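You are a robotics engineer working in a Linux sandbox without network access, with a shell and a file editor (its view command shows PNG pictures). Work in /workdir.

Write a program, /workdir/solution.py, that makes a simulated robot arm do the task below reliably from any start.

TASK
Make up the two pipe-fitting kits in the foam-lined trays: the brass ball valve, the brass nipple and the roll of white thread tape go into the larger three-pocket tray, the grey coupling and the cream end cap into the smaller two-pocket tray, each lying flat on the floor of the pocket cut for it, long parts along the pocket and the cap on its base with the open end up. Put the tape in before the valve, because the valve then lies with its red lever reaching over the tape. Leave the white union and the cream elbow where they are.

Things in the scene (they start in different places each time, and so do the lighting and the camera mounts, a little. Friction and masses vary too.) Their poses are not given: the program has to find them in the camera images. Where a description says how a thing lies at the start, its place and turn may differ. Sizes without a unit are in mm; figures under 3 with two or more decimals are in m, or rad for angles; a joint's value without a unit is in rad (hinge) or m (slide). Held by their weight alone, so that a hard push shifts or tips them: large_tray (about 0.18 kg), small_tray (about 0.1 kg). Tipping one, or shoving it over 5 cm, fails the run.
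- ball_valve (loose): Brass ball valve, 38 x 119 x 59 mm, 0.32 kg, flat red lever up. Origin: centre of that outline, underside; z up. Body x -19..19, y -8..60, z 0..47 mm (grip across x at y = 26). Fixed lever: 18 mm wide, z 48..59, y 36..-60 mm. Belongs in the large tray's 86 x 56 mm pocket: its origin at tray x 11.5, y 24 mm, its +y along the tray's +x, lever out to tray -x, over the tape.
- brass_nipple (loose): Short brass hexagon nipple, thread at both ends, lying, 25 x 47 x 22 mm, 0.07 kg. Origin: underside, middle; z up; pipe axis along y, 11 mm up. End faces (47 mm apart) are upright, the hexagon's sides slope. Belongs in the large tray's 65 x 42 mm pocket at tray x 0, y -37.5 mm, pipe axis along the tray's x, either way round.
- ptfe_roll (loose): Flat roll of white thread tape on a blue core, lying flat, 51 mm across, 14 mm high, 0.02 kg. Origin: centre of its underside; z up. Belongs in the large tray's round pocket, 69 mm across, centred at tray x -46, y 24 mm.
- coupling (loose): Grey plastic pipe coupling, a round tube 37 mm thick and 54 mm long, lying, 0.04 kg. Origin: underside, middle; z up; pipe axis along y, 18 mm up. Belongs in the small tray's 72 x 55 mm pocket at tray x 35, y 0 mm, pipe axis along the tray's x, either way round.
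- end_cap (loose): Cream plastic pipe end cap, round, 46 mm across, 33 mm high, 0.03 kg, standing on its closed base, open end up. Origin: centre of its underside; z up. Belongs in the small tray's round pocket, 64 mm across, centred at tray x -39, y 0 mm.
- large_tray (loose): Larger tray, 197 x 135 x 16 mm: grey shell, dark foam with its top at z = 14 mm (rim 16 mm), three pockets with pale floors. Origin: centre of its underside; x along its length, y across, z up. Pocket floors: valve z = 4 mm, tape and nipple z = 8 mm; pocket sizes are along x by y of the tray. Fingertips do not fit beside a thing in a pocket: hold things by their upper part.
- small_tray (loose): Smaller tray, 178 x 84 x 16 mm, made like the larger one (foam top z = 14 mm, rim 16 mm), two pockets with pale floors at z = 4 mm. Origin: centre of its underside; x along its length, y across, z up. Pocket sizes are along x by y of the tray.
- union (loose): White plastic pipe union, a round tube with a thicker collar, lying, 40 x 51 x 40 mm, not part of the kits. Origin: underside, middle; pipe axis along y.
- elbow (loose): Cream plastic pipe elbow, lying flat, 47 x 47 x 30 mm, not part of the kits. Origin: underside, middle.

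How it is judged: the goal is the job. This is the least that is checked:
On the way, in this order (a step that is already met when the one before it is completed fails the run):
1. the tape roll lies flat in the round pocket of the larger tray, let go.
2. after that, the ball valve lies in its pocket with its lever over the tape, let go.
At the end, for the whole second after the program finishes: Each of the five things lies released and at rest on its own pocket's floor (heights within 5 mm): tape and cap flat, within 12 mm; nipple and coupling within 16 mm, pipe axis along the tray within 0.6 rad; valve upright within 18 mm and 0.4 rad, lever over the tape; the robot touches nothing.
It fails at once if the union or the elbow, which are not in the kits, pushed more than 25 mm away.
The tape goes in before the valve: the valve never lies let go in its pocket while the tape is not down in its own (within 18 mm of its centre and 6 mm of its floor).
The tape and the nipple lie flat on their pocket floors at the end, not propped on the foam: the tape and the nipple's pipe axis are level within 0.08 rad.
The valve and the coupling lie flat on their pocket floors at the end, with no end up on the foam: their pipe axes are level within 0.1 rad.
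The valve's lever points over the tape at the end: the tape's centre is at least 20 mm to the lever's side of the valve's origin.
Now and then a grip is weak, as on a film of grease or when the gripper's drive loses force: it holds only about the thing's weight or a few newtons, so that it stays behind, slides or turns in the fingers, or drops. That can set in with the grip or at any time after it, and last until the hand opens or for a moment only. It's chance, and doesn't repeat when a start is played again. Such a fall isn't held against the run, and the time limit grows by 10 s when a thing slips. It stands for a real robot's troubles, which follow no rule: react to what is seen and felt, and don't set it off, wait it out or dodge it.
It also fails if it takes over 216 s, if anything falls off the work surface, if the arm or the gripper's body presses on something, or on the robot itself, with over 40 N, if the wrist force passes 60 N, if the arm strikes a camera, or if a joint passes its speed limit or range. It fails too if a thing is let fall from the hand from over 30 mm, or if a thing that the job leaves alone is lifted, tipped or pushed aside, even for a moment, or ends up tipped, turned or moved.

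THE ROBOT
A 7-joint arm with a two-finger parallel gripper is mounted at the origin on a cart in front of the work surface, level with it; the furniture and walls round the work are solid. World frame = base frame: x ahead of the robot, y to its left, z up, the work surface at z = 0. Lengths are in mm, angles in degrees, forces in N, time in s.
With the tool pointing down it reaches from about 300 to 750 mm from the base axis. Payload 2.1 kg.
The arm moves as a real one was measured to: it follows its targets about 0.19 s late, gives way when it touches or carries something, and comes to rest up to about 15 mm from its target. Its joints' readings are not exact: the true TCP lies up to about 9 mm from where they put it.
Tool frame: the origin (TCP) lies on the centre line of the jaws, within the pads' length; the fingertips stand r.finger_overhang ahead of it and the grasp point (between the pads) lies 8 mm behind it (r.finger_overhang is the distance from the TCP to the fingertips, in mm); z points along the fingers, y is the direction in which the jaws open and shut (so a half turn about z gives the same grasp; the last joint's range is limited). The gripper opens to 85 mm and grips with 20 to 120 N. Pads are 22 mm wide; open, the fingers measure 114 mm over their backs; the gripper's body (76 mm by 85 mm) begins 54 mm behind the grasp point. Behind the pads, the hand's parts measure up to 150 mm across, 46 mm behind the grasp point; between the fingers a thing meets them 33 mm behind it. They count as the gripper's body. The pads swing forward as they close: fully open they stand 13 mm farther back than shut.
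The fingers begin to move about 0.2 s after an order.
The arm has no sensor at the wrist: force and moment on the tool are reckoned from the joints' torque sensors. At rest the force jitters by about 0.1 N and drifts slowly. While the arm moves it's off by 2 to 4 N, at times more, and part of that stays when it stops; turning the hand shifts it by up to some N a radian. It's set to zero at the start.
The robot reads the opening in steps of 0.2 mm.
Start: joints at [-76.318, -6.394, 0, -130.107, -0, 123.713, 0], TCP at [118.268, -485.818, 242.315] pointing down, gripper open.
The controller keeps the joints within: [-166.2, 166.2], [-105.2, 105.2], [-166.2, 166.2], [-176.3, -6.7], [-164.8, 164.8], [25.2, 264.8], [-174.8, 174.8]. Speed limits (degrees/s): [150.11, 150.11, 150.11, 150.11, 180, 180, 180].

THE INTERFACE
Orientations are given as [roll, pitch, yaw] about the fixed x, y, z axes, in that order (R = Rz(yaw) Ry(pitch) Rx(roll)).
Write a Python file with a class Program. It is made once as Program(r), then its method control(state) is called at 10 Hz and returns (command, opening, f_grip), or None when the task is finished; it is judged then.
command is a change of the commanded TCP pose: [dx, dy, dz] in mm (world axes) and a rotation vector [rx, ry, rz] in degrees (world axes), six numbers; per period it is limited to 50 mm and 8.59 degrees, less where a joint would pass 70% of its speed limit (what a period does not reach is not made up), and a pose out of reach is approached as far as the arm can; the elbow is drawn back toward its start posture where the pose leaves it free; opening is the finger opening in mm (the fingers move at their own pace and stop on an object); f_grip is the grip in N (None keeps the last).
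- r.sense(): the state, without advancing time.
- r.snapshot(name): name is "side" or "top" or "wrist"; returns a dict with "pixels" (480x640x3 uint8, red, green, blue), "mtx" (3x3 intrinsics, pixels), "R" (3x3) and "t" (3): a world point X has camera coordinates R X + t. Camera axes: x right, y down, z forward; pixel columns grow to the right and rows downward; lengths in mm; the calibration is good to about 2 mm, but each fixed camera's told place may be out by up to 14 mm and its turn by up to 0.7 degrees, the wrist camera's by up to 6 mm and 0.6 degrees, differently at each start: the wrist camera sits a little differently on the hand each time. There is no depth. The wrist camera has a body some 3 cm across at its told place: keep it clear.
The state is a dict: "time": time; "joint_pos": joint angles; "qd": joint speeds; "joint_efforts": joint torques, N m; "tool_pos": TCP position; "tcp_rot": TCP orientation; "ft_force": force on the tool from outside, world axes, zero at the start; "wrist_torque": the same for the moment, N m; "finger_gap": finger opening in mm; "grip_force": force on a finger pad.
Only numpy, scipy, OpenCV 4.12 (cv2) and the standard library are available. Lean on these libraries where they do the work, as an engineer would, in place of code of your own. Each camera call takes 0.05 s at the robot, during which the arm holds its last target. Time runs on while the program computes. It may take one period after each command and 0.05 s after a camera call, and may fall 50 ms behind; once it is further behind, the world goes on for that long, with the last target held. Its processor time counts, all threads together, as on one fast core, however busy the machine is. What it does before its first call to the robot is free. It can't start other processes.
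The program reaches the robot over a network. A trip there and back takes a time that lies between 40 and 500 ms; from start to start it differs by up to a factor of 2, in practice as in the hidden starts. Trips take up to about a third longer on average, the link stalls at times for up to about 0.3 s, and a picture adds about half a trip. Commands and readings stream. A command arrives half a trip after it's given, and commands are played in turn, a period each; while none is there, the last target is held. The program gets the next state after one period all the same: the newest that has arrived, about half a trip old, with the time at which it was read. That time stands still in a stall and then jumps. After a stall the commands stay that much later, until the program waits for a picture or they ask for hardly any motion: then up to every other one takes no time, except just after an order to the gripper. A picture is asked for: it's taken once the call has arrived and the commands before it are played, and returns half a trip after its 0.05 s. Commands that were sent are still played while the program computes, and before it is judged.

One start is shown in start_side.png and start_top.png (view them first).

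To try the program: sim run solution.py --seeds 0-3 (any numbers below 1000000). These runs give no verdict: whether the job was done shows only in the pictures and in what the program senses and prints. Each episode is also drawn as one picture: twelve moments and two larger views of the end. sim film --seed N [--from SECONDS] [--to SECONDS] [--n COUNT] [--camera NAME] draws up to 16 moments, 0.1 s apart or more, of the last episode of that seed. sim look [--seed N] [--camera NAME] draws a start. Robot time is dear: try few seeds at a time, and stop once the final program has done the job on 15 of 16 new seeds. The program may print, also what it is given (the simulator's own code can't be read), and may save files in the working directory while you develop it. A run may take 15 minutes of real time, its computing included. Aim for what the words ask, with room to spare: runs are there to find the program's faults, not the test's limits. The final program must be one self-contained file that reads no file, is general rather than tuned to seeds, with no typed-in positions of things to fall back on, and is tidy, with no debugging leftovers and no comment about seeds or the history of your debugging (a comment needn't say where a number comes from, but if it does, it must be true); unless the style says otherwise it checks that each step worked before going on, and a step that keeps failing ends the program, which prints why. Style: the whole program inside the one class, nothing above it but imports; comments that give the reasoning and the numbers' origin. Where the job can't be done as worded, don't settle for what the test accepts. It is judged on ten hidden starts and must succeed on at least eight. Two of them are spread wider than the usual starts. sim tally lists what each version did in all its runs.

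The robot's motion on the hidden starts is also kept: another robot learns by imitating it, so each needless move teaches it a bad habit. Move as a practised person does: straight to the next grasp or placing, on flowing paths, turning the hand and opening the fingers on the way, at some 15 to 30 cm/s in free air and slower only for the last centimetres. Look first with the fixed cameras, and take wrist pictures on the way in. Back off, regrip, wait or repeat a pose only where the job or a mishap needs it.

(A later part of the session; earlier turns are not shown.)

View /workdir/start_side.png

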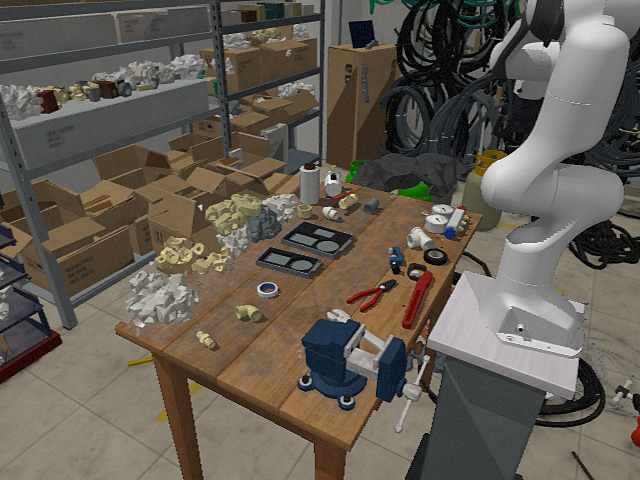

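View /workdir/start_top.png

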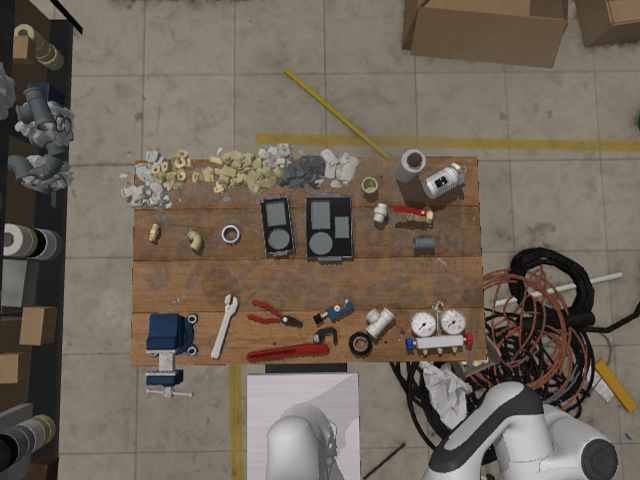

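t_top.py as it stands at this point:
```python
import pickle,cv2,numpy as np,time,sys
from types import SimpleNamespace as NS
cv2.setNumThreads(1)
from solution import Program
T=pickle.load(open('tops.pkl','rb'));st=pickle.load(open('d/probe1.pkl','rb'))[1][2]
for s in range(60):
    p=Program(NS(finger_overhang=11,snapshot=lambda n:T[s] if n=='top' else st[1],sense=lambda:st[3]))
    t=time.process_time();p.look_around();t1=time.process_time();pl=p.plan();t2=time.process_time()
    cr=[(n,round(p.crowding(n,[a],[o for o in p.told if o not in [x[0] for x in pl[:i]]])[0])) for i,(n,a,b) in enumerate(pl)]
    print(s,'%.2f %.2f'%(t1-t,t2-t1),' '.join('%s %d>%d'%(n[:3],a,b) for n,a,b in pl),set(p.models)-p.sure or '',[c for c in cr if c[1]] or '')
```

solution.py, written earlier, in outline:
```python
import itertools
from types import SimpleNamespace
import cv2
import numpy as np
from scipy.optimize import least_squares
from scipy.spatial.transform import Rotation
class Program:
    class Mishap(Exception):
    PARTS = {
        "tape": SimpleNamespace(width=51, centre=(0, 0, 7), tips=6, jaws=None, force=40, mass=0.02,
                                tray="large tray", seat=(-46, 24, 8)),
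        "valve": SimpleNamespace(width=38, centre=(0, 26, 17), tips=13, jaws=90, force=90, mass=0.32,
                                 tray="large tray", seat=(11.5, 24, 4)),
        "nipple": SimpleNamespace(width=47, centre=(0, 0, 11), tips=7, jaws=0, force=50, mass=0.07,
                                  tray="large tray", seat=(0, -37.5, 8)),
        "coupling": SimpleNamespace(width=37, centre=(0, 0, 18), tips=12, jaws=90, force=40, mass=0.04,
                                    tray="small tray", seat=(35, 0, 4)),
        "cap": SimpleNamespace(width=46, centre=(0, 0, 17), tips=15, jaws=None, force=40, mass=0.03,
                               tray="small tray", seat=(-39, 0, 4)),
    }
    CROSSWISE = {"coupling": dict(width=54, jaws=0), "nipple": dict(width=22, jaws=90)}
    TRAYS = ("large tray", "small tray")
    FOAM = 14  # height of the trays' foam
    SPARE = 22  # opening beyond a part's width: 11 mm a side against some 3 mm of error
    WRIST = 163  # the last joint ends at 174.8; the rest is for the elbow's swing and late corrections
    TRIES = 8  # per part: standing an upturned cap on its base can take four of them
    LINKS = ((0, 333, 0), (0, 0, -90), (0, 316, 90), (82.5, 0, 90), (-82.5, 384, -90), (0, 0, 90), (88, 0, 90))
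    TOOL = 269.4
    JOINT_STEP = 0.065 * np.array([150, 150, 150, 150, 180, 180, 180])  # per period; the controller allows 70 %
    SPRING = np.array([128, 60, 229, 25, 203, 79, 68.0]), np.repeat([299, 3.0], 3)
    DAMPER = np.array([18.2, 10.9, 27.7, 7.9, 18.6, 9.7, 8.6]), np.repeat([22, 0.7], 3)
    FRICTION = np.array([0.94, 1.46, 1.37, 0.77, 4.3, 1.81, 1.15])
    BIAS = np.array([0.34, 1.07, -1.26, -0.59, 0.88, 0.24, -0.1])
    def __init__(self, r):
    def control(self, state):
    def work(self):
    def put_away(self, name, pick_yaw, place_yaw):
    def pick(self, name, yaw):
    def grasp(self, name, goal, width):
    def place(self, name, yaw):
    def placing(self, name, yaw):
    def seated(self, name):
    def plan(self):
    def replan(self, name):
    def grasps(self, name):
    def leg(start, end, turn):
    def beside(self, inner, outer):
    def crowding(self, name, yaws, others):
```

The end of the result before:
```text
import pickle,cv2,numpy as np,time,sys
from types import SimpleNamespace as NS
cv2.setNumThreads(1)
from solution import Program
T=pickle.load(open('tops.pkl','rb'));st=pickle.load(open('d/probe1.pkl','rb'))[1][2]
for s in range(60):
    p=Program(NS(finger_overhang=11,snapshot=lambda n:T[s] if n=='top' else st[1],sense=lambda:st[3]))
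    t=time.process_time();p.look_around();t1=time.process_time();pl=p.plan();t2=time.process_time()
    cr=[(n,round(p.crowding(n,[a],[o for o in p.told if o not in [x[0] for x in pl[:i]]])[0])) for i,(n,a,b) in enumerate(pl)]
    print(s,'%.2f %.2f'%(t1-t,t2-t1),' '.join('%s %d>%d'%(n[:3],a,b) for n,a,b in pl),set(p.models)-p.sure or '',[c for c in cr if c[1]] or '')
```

```bash
cd /workdir && cat >> t_top.py <<'E'
    for n,a,b in pl:
        r=p.room(p.apply(p.pose(*p.centre(n,p.where(n)),a),p.beside(0,(p.parts[n].width+22)/2+5)),p.footprints(p.TRAYS))
        if r<15: print('    NEAR TRAY',n,round(r,1))
E
python3 t_top.py | cut -c1-170
```

```text
0 1.05 0.08 nip -97>-104 cou -48>6 cap 0>0 tap 0>0 val 8>-14  
1 0.98 0.07 cou -120>-3 cap 30>30 nip 77>102 tap 105>105 val 166>12  
2 0.99 0.07 nip -116>-102 cou -99>-13 tap -15>-15 val -13>167 cap 135>135  
3 1.04 0.08 cap -60>-45 cou -75>-10 nip 19>-88 tap -90>-90 val -93>1  
4 1.05 0.08 nip -113>-102 cou -17>-9 cap 15>15 tap 15>15 val 74>167  
5 0.93 0.06 cap -90>-48 cou -47>-13 tap 15>15 nip 30>83 val 70>-6  
6 1.01 0.07 cap -45>-40 tap -60>-60 cou -68>-5 nip -42>-94 val -171>-4  
7 0.91 0.09 nip -43>-98 cou -92>8 tap 45>45 cap 45>43 val 65>-8  
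8 1.01 0.06 cou 38>-4 tap -15>-15 cap -30>-30 val -88>7 nip -30>-82  
9 0.94 0.07 cap -120>-133 nip -88>-82 tap -45>-45 cou 17>11 val -31>7  [('coupling', 3)]
10 0.93 0.07 cap -60>-25 tap -15>-15 cou 15>9 nip 37>79 val 101>169  
11 0.98 0.07 cap -90>-46 cou -9>-11 tap 15>15 nip 60>76 val 41>166  
12 0.98 0.08 cap -75>-46 nip -34>80 tap 75>75 cou 80>-11 val 40>-9  
13 0.98 0.07 cap 15>15 cou 75>-14 nip 9>-97 tap -90>-90 val -97>-7  
14 0.95 0.07 cap -90>-139 tap -120>-120 val -175>22 cou -14>5 nip -20>-80  [('valve', 8)]
15 0.99 0.08 cou -47>-5 tap 45>45 nip 70>76 val 102>166 cap 150>150  
16 1.07 0.06 nip 35>84 cou 69>9 cap -15>-15 tap -30>-30 val -46>-5  [('valve', 2)]
    NEAR TRAY valve 14.7
17 0.97 0.08 cou -110>2 nip -11>85 tap 135>135 val 159>-4 cap 60>37 {'union'} 
18 0.98 0.07 cap -75>-33 tap -30>-30 val -39>-12 cou -2>1 nip -13>-102  
19 0.82 0.06 cou -37>0 cap 45>35 tap 45>45 val 23>-13 nip 48>76  
20 0.76 0.07 cap -90>-132 nip -99>-90 tap -45>-45 cou -17>12 val -61>-180  
21 0.83 0.07 nip 43>77 cou 68>-11 tap 0>0 cap 30>23 val 106>-12  
22 0.76 0.06 nip -127>-86 tap -75>-75 val 29>3 cou 17>9 cap 15>15 {'elbow'} 
23 0.76 0.07 cap -60>-43 cou 22>-8 tap 45>45 nip 127>78 val 115>-11  
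24 0.79 0.06 nip -175>-90 tap -75>-75 cap -15>-15 cou 34>167 val 176>0  
25 0.79 0.06 nip -13>85 tap 75>75 cou 32>7 val -24>-4 cap 15>15  
26 0.80 0.07 cap 15>15 tap 75>75 nip 174>95 cou 76>-10 val -109>5  
27 0.77 0.06 nip 23>84 tap 75>75 cap 45>25 cou 67>-9 val 71>-5  
28 0.78 0.07 cou 43>12 cap 0>0 nip -31>-104 tap -90>-90 val -70>-14  
29 0.82 0.06 nip -60>-97 cap -90>-38 tap -30>-30 cou -1>-3 val -90>-7  
30 0.77 0.07 cap -120>-156 nip -118>-87 tap -45>-45 cou 47>-11 val 18>2  
31 0.78 0.07 cou -15>-9 cap 0>0 nip 60>88 tap 75>75 val 70>-1 {'elbow'} 
32 0.84 0.07 nip -171>-95 tap -120>-120 val -165>-5 cou -30>4 cap 0>0  
33 0.76 0.06 cap 15>15 cou 37>0 tap -60>-60 val -65>-7 nip 29>82  
34 0.78 0.07 nip 0>93 tap 120>120 val 161>3 cou 61>10 cap 15>15  
35 0.78 0.07 nip -95>-77 tap -90>-90 cou -126>11 cap 105>156 val 165>12 {'cap'} 
36 0.80 0.06 cou 32>10 tap 0>0 cap 0>0 nip 23>86 val 70>-3 {'elbow'} 
37 0.83 0.06 cap -75>-47 tap -75>-75 val -132>16 cou 12>-12 nip 98>95 {'elbow'} 
38 0.78 0.06 cou -81>0 tap -15>-15 nip -50>-86 val -57>3 cap 0>0  
39 0.81 0.07 cou 8>-8 tap -30>-30 cap -30>-30 nip -61>-96 val -89>-6  
40 0.95 0.07 cou -56>-5 tap -15>-15 cap -15>-15 nip -25>76 val 121>-13  
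41 0.98 0.07 cou -80>2 nip -57>-81 tap -120>-120 cap -120>-142 val -138>8  
42 1.01 0.07 nip -79>-84 tap -75>-75 cap -30>-27 cou 30>7 val 14>5  
43 1.04 0.08 cou -82>-7 tap 0>0 cap 15>15 val -2>9 nip 30>99 {'union'} 
44 1.00 0.08 cap -75>-40 tap -30>-30 cou -72>-5 nip 3>102 val 133>1  
45 0.96 0.07 cou -146>-177 cap -150>-150 tap -105>-105 val -128>8 nip -66>-81  
46 0.96 0.07 cou -9>7 tap 75>75 nip 102>92 val 83>2 cap 0>0  
47 0.97 0.07 cou -55>9 tap -15>-15 cap -15>-15 val -13>-11 nip 33>78  
48 1.02 0.07 cap -45>-34 tap 0>0 cou 29>0 val -46>5 nip 47>95 {'union'} 
49 0.96 0.07 cou 31>13 cap 30>30 tap 30>30 val 59>2 nip -70>-87  
50 0.92 0.07 cap -15>-15 tap -45>-45 cou -89>1 nip 46>103 val 104>13 {'cap', 'nipple'} 
51 1.01 0.08 cou -75>6 nip -6>81 cap 120>151 tap 135>135 val 133>-8  
52 0.97 0.07 nip 0>75 tap 90>90 val 138>-14 cou 37>-14 cap -15>-15  
53 1.00 0.08 cap -15>-15 cou 2>4 nip -72>-78 tap -30>-30 val -12>11  
54 0.93 0.07 nip -100>-88 cou -82>-11 tap 0>0 cap 15>15 val 62>1 {'valve'} 
55 0.82 0.06 cou 10>12 nip 18>81 tap 105>105 cap 120>157 val 156>-8  
56 0.94 0.07 cou -74>-4 cap -30>-30 tap -60>-60 val -66>6 nip -45>-83  
57 1.06 0.07 cou 45>5 tap -15>-15 nip 13>84 val 17>174 cap 150>150  
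58 1.04 0.08 nip -71>-98 tap -60>-60 cap -15>-15 cou 34>-10 val 111>-8  [('valve', 13)]
59 1.03 0.08 cou -89>13 nip 78>85 tap 105>105 cap 105>158 val 196>-4
```

```bash
cd /workdir && md5sum solution.py && sim run solution.py --seeds 100-103 2>&1
```

```text
93035bfc3076c0c35f7b0e242329cfdd  solution.py
seed 100: ran (49.11 s, 1.32 s of it while the program computed)
  peaks (forces smoothed over 0.04 s; joint_speed as a share of its limit): {'wrist_N': 16.7, 'joint_speed': 0.43}
  printed:
    Both kits are made up.
seed 101: ran (52.86 s, 1.24 s of it while the program computed)
  peaks (forces smoothed over 0.04 s; joint_speed as a share of its limit): {'wrist_N': 11.1, 'joint_speed': 0.55}
  printed:
    Both kits are made up.
seed 102: ran (50.81 s, 1.23 s of it while the program computed)
  peaks (forces smoothed over 0.04 s; joint_speed as a share of its limit): {'wrist_N': 11.97, 'joint_speed': 0.48}
  printed:
    Both kits are made up.
seed 103: ran (74.98 s, 4.31 s of it while the program computed)
  peaks (forces smoothed over 0.04 s; joint_speed as a share of its limit): {'wrist_N': 5.92, 'joint_speed': 0.51}
  printed:
    40.0 s, nipple: the fingers have lost their hold on it.
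    58.0 s, nipple: the nipple is not where it was expected.
    The nipple is nowhere to be seen.
    Stopping: the nipple could not be put in its pocket.
seed 100 drawn, picture: /workdir/pics/film_24_100.png
seed 101 drawn, picture: /workdir/pics/film_24_101.png
seed 102 drawn, picture: /workdir/pics/film_24_102.png
seed 103 drawn, picture: /workdir/pics/film_24_103.png
4 run
```

View /workdir/pics/film_24_103.png

```bash
cd /workdir && sim film --seed 103 --from 36 --to 47 --n 16 --camera wrist
```

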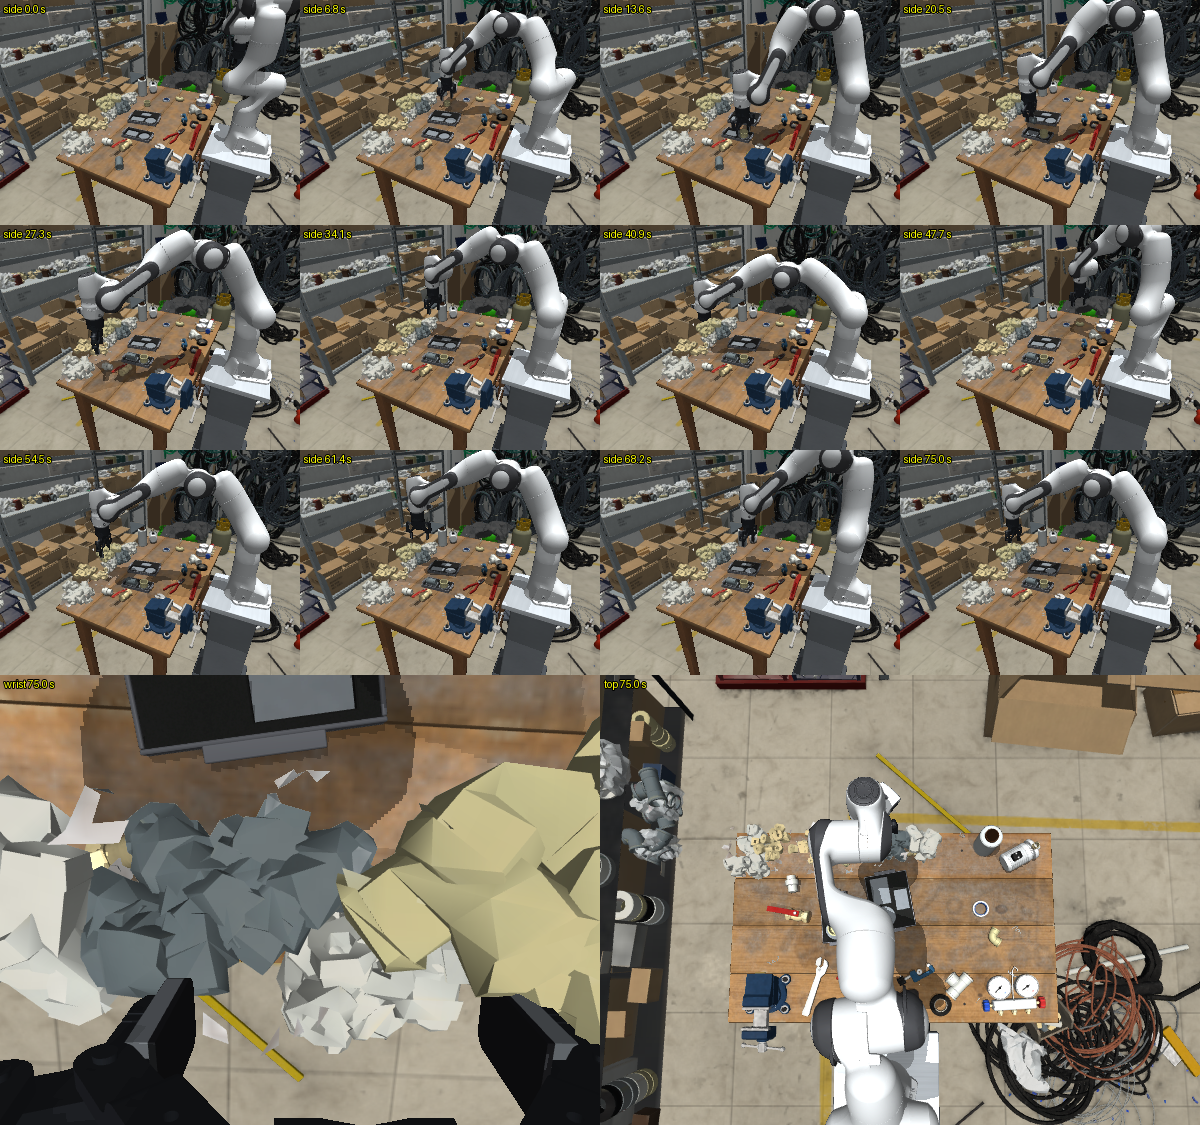

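```text
picture: /workdir/pics/part_1_103.png
```

```bash
cd /workdir && sim run dev.py --seeds 103 2>&1 | tail -42; sim look --seed 103 --camera side
```

```text
    5.2 #2 find cap [ 623.5 -178.    -1.2] d [ -0.3 -32.8  -1.2   0.    0.    0. ] q 0.89
    10.5 #3 hold cap [-1.6  0.5 23.6] d [-1.7  0.4  0.2 -0.6  0.8  0. ] q 0.82
    10.5 #3 find small tray [509.9 159.7  -1.7] d [ 3.7  5.8 -0.6  0.   0.   0.2] q 0.77
    13.0 #4 seat cap [471.5 155.5   3.1] d [ 0.4 -0.9  0.8 -0.7 -0.1 84.4] q 0.81
    15.6 #5 find coupling [473.  398.4  -1.8] d [ 5.2  1.8 -0.2  0.   0.  -0.1] q 0.91
    20.5 #6 hold coupling [-2.2  1.  21.7] d [-0.9  1.1  0.3 -3.   1.8 -0. ] q 0.76
    20.5 #6 find small tray [511.  158.   -2.2] d [ 1.1 -1.7 -0.5  0.   0.  -0. ] q 0.81
    23.1 #7 seat coupling [545.8 160.4   2.4] d [  -0.    -0.6    0.6    1.7   -9.1 -179.3] q 0.58
    25.7 #8 hunt nipple [702.5 213.   -2.3] d [ 23.6 -55.2  -2.3   0.    0.  107.8] q 0.27
    27.9 #9 hunt nipple [539.4 280.8  -2.3] d [-58.2 -64.2  -2.3   0.    0.  172.1] q 0.28
    30.3 #10 hunt nipple [699.6  59.1  -2.3] d [  33.1 -119.5   -2.3    0.     0.   147.4] q 0.25
    32.7 #11 hunt nipple [758.   92.   -2.2] d [68.  92.  -2.2  0.   0.  30.3] q 0.32
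    35.1 #12 hunt nipple [715.3 -96.2  -1.8] d [48.8 82.4 -1.8  0.   0.  18.3] q 0.28
    37.6 #13 find nipple [719.6  79.9  -2.2] d [-38.4 -12.1   0.    0.    0.    0.6] q 0.07
    40.2 s, nipple: the fingers have lost their hold on it.
    42.4 #14 hunt nipple [719.1  37.1   5.7] d [ -5.6 -51.    5.7  38.4  17.3 108.9] q 0.34
    48.2 #16 hunt nipple [ 455.8 -357.5    4.4] d [  2.  -21.6   4.4   5.7   8.8 153.3] q 0.22
    52.5 #17 hunt nipple [698.3 219.6  -1.1] d [  50.5 -117.    -1.1    9.9  -13.9  166.2] q 0.20
    55.2 #18 hunt nipple [638.3 144.8   6.6] d [-86.4  56.7   6.6   4.  -53.8  50.5] q 0.23
    57.8 #19 find nipple [734.   27.   75.3] d [ 14.9 -10.1  69.7 -12.8  20.9 -11.7] q 0.18
    57.8 s, nipple: the nipple is not where it was expected.
    59.8 #20 hunt nipple [716.  -26.4   8.5] d [ -9.5 -62.5   8.5 -22.  -12.4 125.2] q 0.30
    65.5 #22 hunt nipple [ 458.8 -356.1    2.2] d [  5.  -20.2   2.2  -6.6  -2.9 156.1] q 0.21
    69.9 #23 hunt nipple [699.6 219.1  -4.1] d [  51.8 -117.5   -4.1    7.8  -22.6  166.8] q 0.21
    72.8 #24 hunt nipple [744.8  59.1  -3. ] d [ 19.4  23.   -3.   34.5  -3.4 116. ] q 0.28
    75.1 #25 find nipple [732.  -64.4   8.5] d [ 16. -38.   0.   0.   0.   0.] q 0.02
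    75.1 s, nipple: the nipple is not where it was expected.
    hunt nothing
    83.1 #28 hunt nipple [ 455.2 -357.     5.3] d [  1.4 -21.1   5.3   5.9   5.2 153.1] q 0.20
    87.2 #29 hunt nipple [703.3 214.2  -4.3] d [ 26.  -58.1  -4.3   3.8 -14.2 109.2] q 0.32
    hunt nothing
    92.5 #31 find nipple [693.  206.6   6.7] d [-10.3  -7.6  11.   -1.5   1.2   6.7] q 0.26
    92.5 s, nipple: the nipple is not where it was expected.
    94.6 #32 hunt nipple [692.9 203.4   2.5] d [ -6.   -7.5   2.5 -15.4   2.4 104.4] q 0.26
    100.5 #34 hunt nipple [ 453.3 -354.4    0.5] d [ -0.6 -18.5   0.5  39.8  -9.4 149.7] q 0.21
    104.8 #35 hunt nipple [696.5 220.6   3.8] d [  48.7 -116.     3.8    8.2  -14.8  168. ] q 0.21
    107.1 #36 hunt nipple [683.2 218.8  16.7] d [-15.7   7.9  16.7  -2.6  -6.5 168. ] q 0.29
    The nipple is nowhere to be seen.
    Stopping: the nipple could not be put in its pocket.
    d/run2230162.pkl
seed 103 drawn, picture: /workdir/pics/film_25_103.png
1 run
picture: /workdir/pics/look_99.png
```

```bash
cd /workdir && python3 - <<'E'
import pickle,cv2,numpy as np
d=pickle.load(open('d/run2230162.pkl','rb'))
S=d['shots']
top=S[0][1]['pixels'][...,::-1]
side=cv2.imread('pics/look_99.png');print(side.shape,{k:v[:2,3].round() for k,v in d['told'].items()},d['sure'])
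a=cv2.resize(top[130:250,120:440],None,fx=4,fy=4,interpolation=cv2.INTER_CUBIC)
b=cv2.resize(side[140:260,130:450],None,fx=4,fy=4,interpolation=cv2.INTER_CUBIC)
c=np.hstack([S[11][1]['pixels'][...,::-1],S[12][1]['pixels'][...,::-1]])
cv2.imwrite('m.png',np.vstack([a,b,c]))
E
```

View /workdir/m.png

```text
(480, 640, 3) {'large tray': array([557.,  15.]), 'small tray': array([507., 187.]), 'valve': array([515., 329.]), 'tape': array([ 534., -269.]), 'coupling': array([465., 425.]), 'union': array([613., 323.]), 'elbow': array([ 448., -313.]), 'cap': array([ 624., -145.]), 'nipple': array([724., 316.])} {'union', 'coupling', 'cap', 'tape', 'large tray', 'elbow', 'valve', 'small tray'}
```

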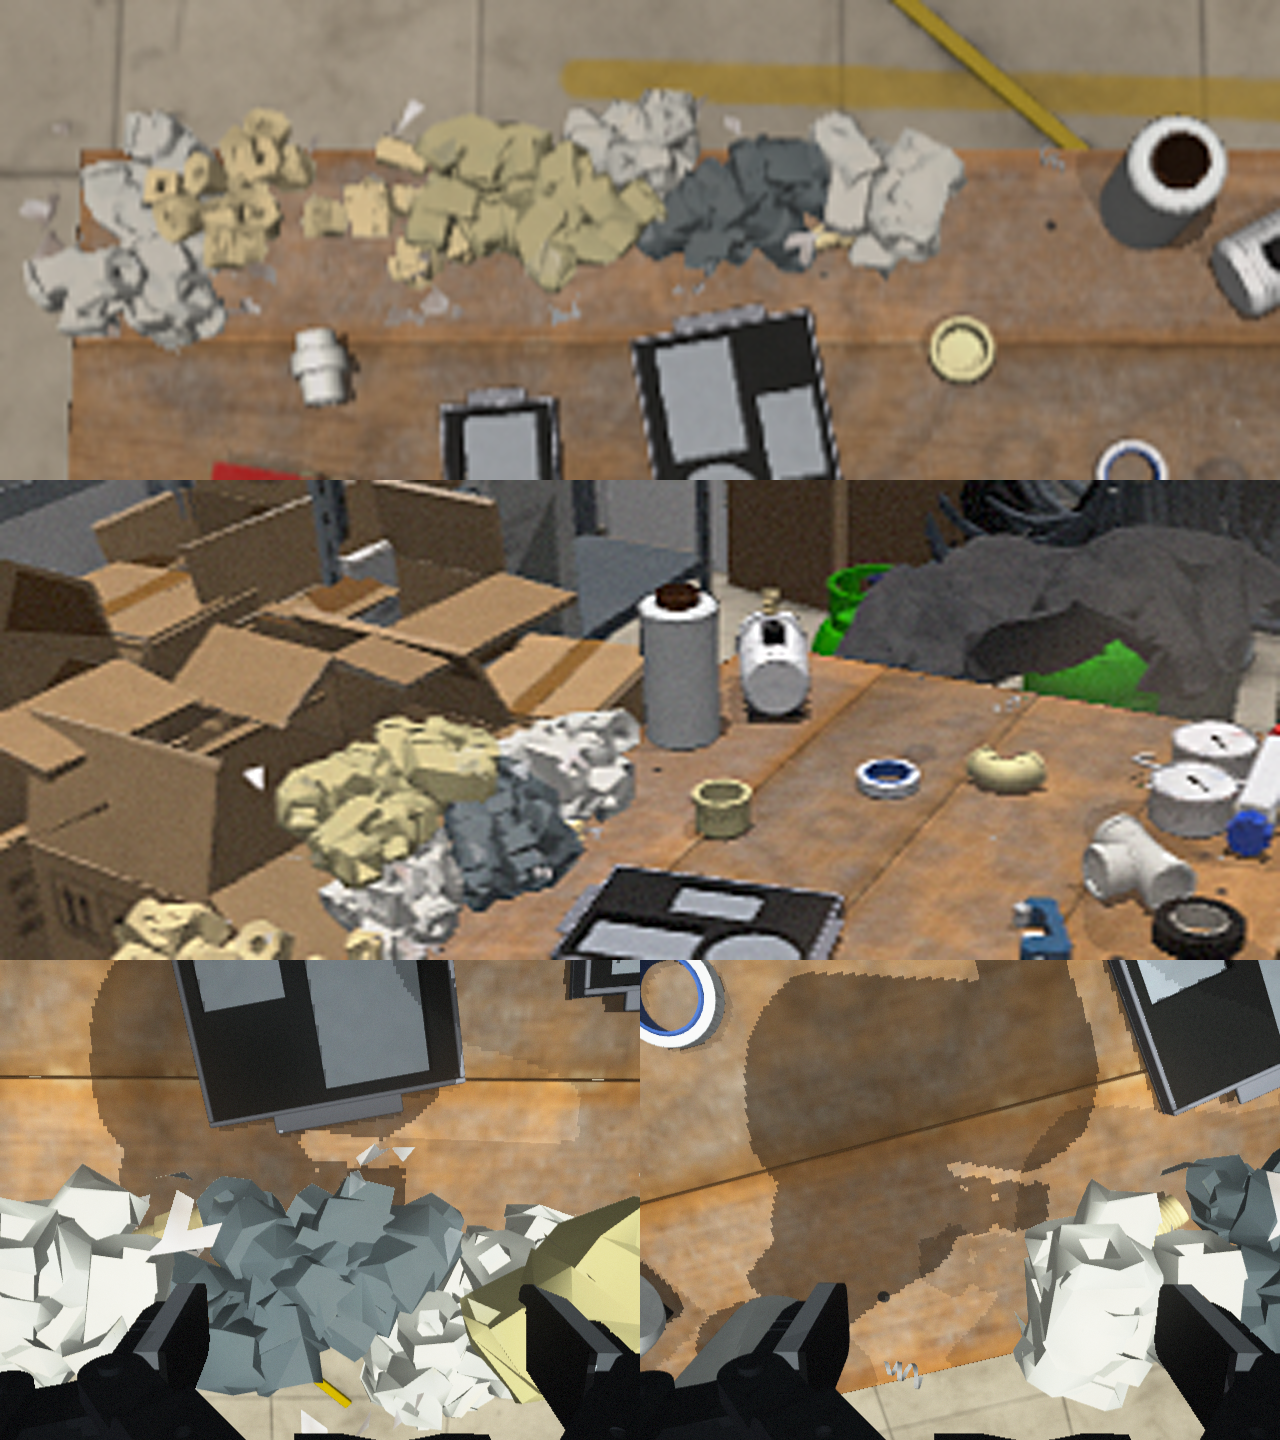

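```bash
cd /workdir && cat > t_d.py <<'E'
import pickle,cv2,numpy as np
from types import SimpleNamespace as NS
from solution import Program
T=pickle.load(open('tops.pkl','rb'));st=pickle.load(open('d/probe1.pkl','rb'))[1][2]
img=cv2.resize(T[0]['pixels'][130:360,110:490,::-1],None,fx=4,fy=4,interpolation=cv2.INTER_CUBIC)
col=dict(tape=(255,0,0),valve=(0,0,255),nipple=(0,255,255),coupling=(0,0,0),cap=(0,255,0),union=(255,255,255),elbow=(255,0,255))
A={}
for s in range(60):
    p=Program(NS(finger_overhang=11,snapshot=lambda n:T[s] if n=='top' else st[1],sense=lambda:st[3]));p.look_around()
    for n in col:
        if n in p.sure:
            x=p.told[n][:3,3];A.setdefault(n,[]).append([x[0],x[1],np.hypot(*x[:2])])
            u=(p.project(p.top.P,x[None])[0]-[110,130])*4;cv2.circle(img,tuple(np.int32(u)),5,col[n],-1)
for n,a in A.items(): a=np.array(a);print(n,a.min(0).round(),a.max(0).round(),np.sort(a[:,0])[-6:].round())
cv2.imwrite('m.png',img)
E
python3 t_d.py; ls *.py; grep -l tops.pkl *.py
```

View /workdir/m.png

```text
tape [ 376. -458.  479.] [676. 395. 730.] [644. 646. 649. 650. 659. 676.]
valve [ 382. -483.  511.] [653. 429. 722.] [631. 645. 646. 647. 650. 653.]
nipple [ 364. -457.  466.] [689. 448. 725.] [651. 660. 663. 680. 682. 689.]
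coupling [ 388. -429.  458.] [702. 450. 720.] [651. 668. 671. 672. 683. 702.]
cap [ 363. -452.  462.] [676. 431. 726.] [639. 642. 646. 671. 674. 676.]
union [ 360. -442.  415.] [725. 443. 752.] [649. 656. 672. 688. 718. 725.]
elbow [ 401. -442.  473.] [702. 437. 742.] [691. 692. 692. 693. 695. 702.]
arm1.py
capr.py
clr.py
col.py
col2.py
dev.py
dims.py
dims2.py
drop.py
e.py
ed.py
fitarm.py
ident.py
kin.py
lg.py
ns.py
offl.py
probe.py
reg.py
replay.py
res.py
show.py
sol_v1.py
sol_v2.py
solution.py
t_cap.py
t_cap2.py
t_d.py
t_f.py
t_h.py
t_top.py
t_w.py
vis.py
clr.py
col.py
col2.py
reg.py
t_d.py
t_top.py
```

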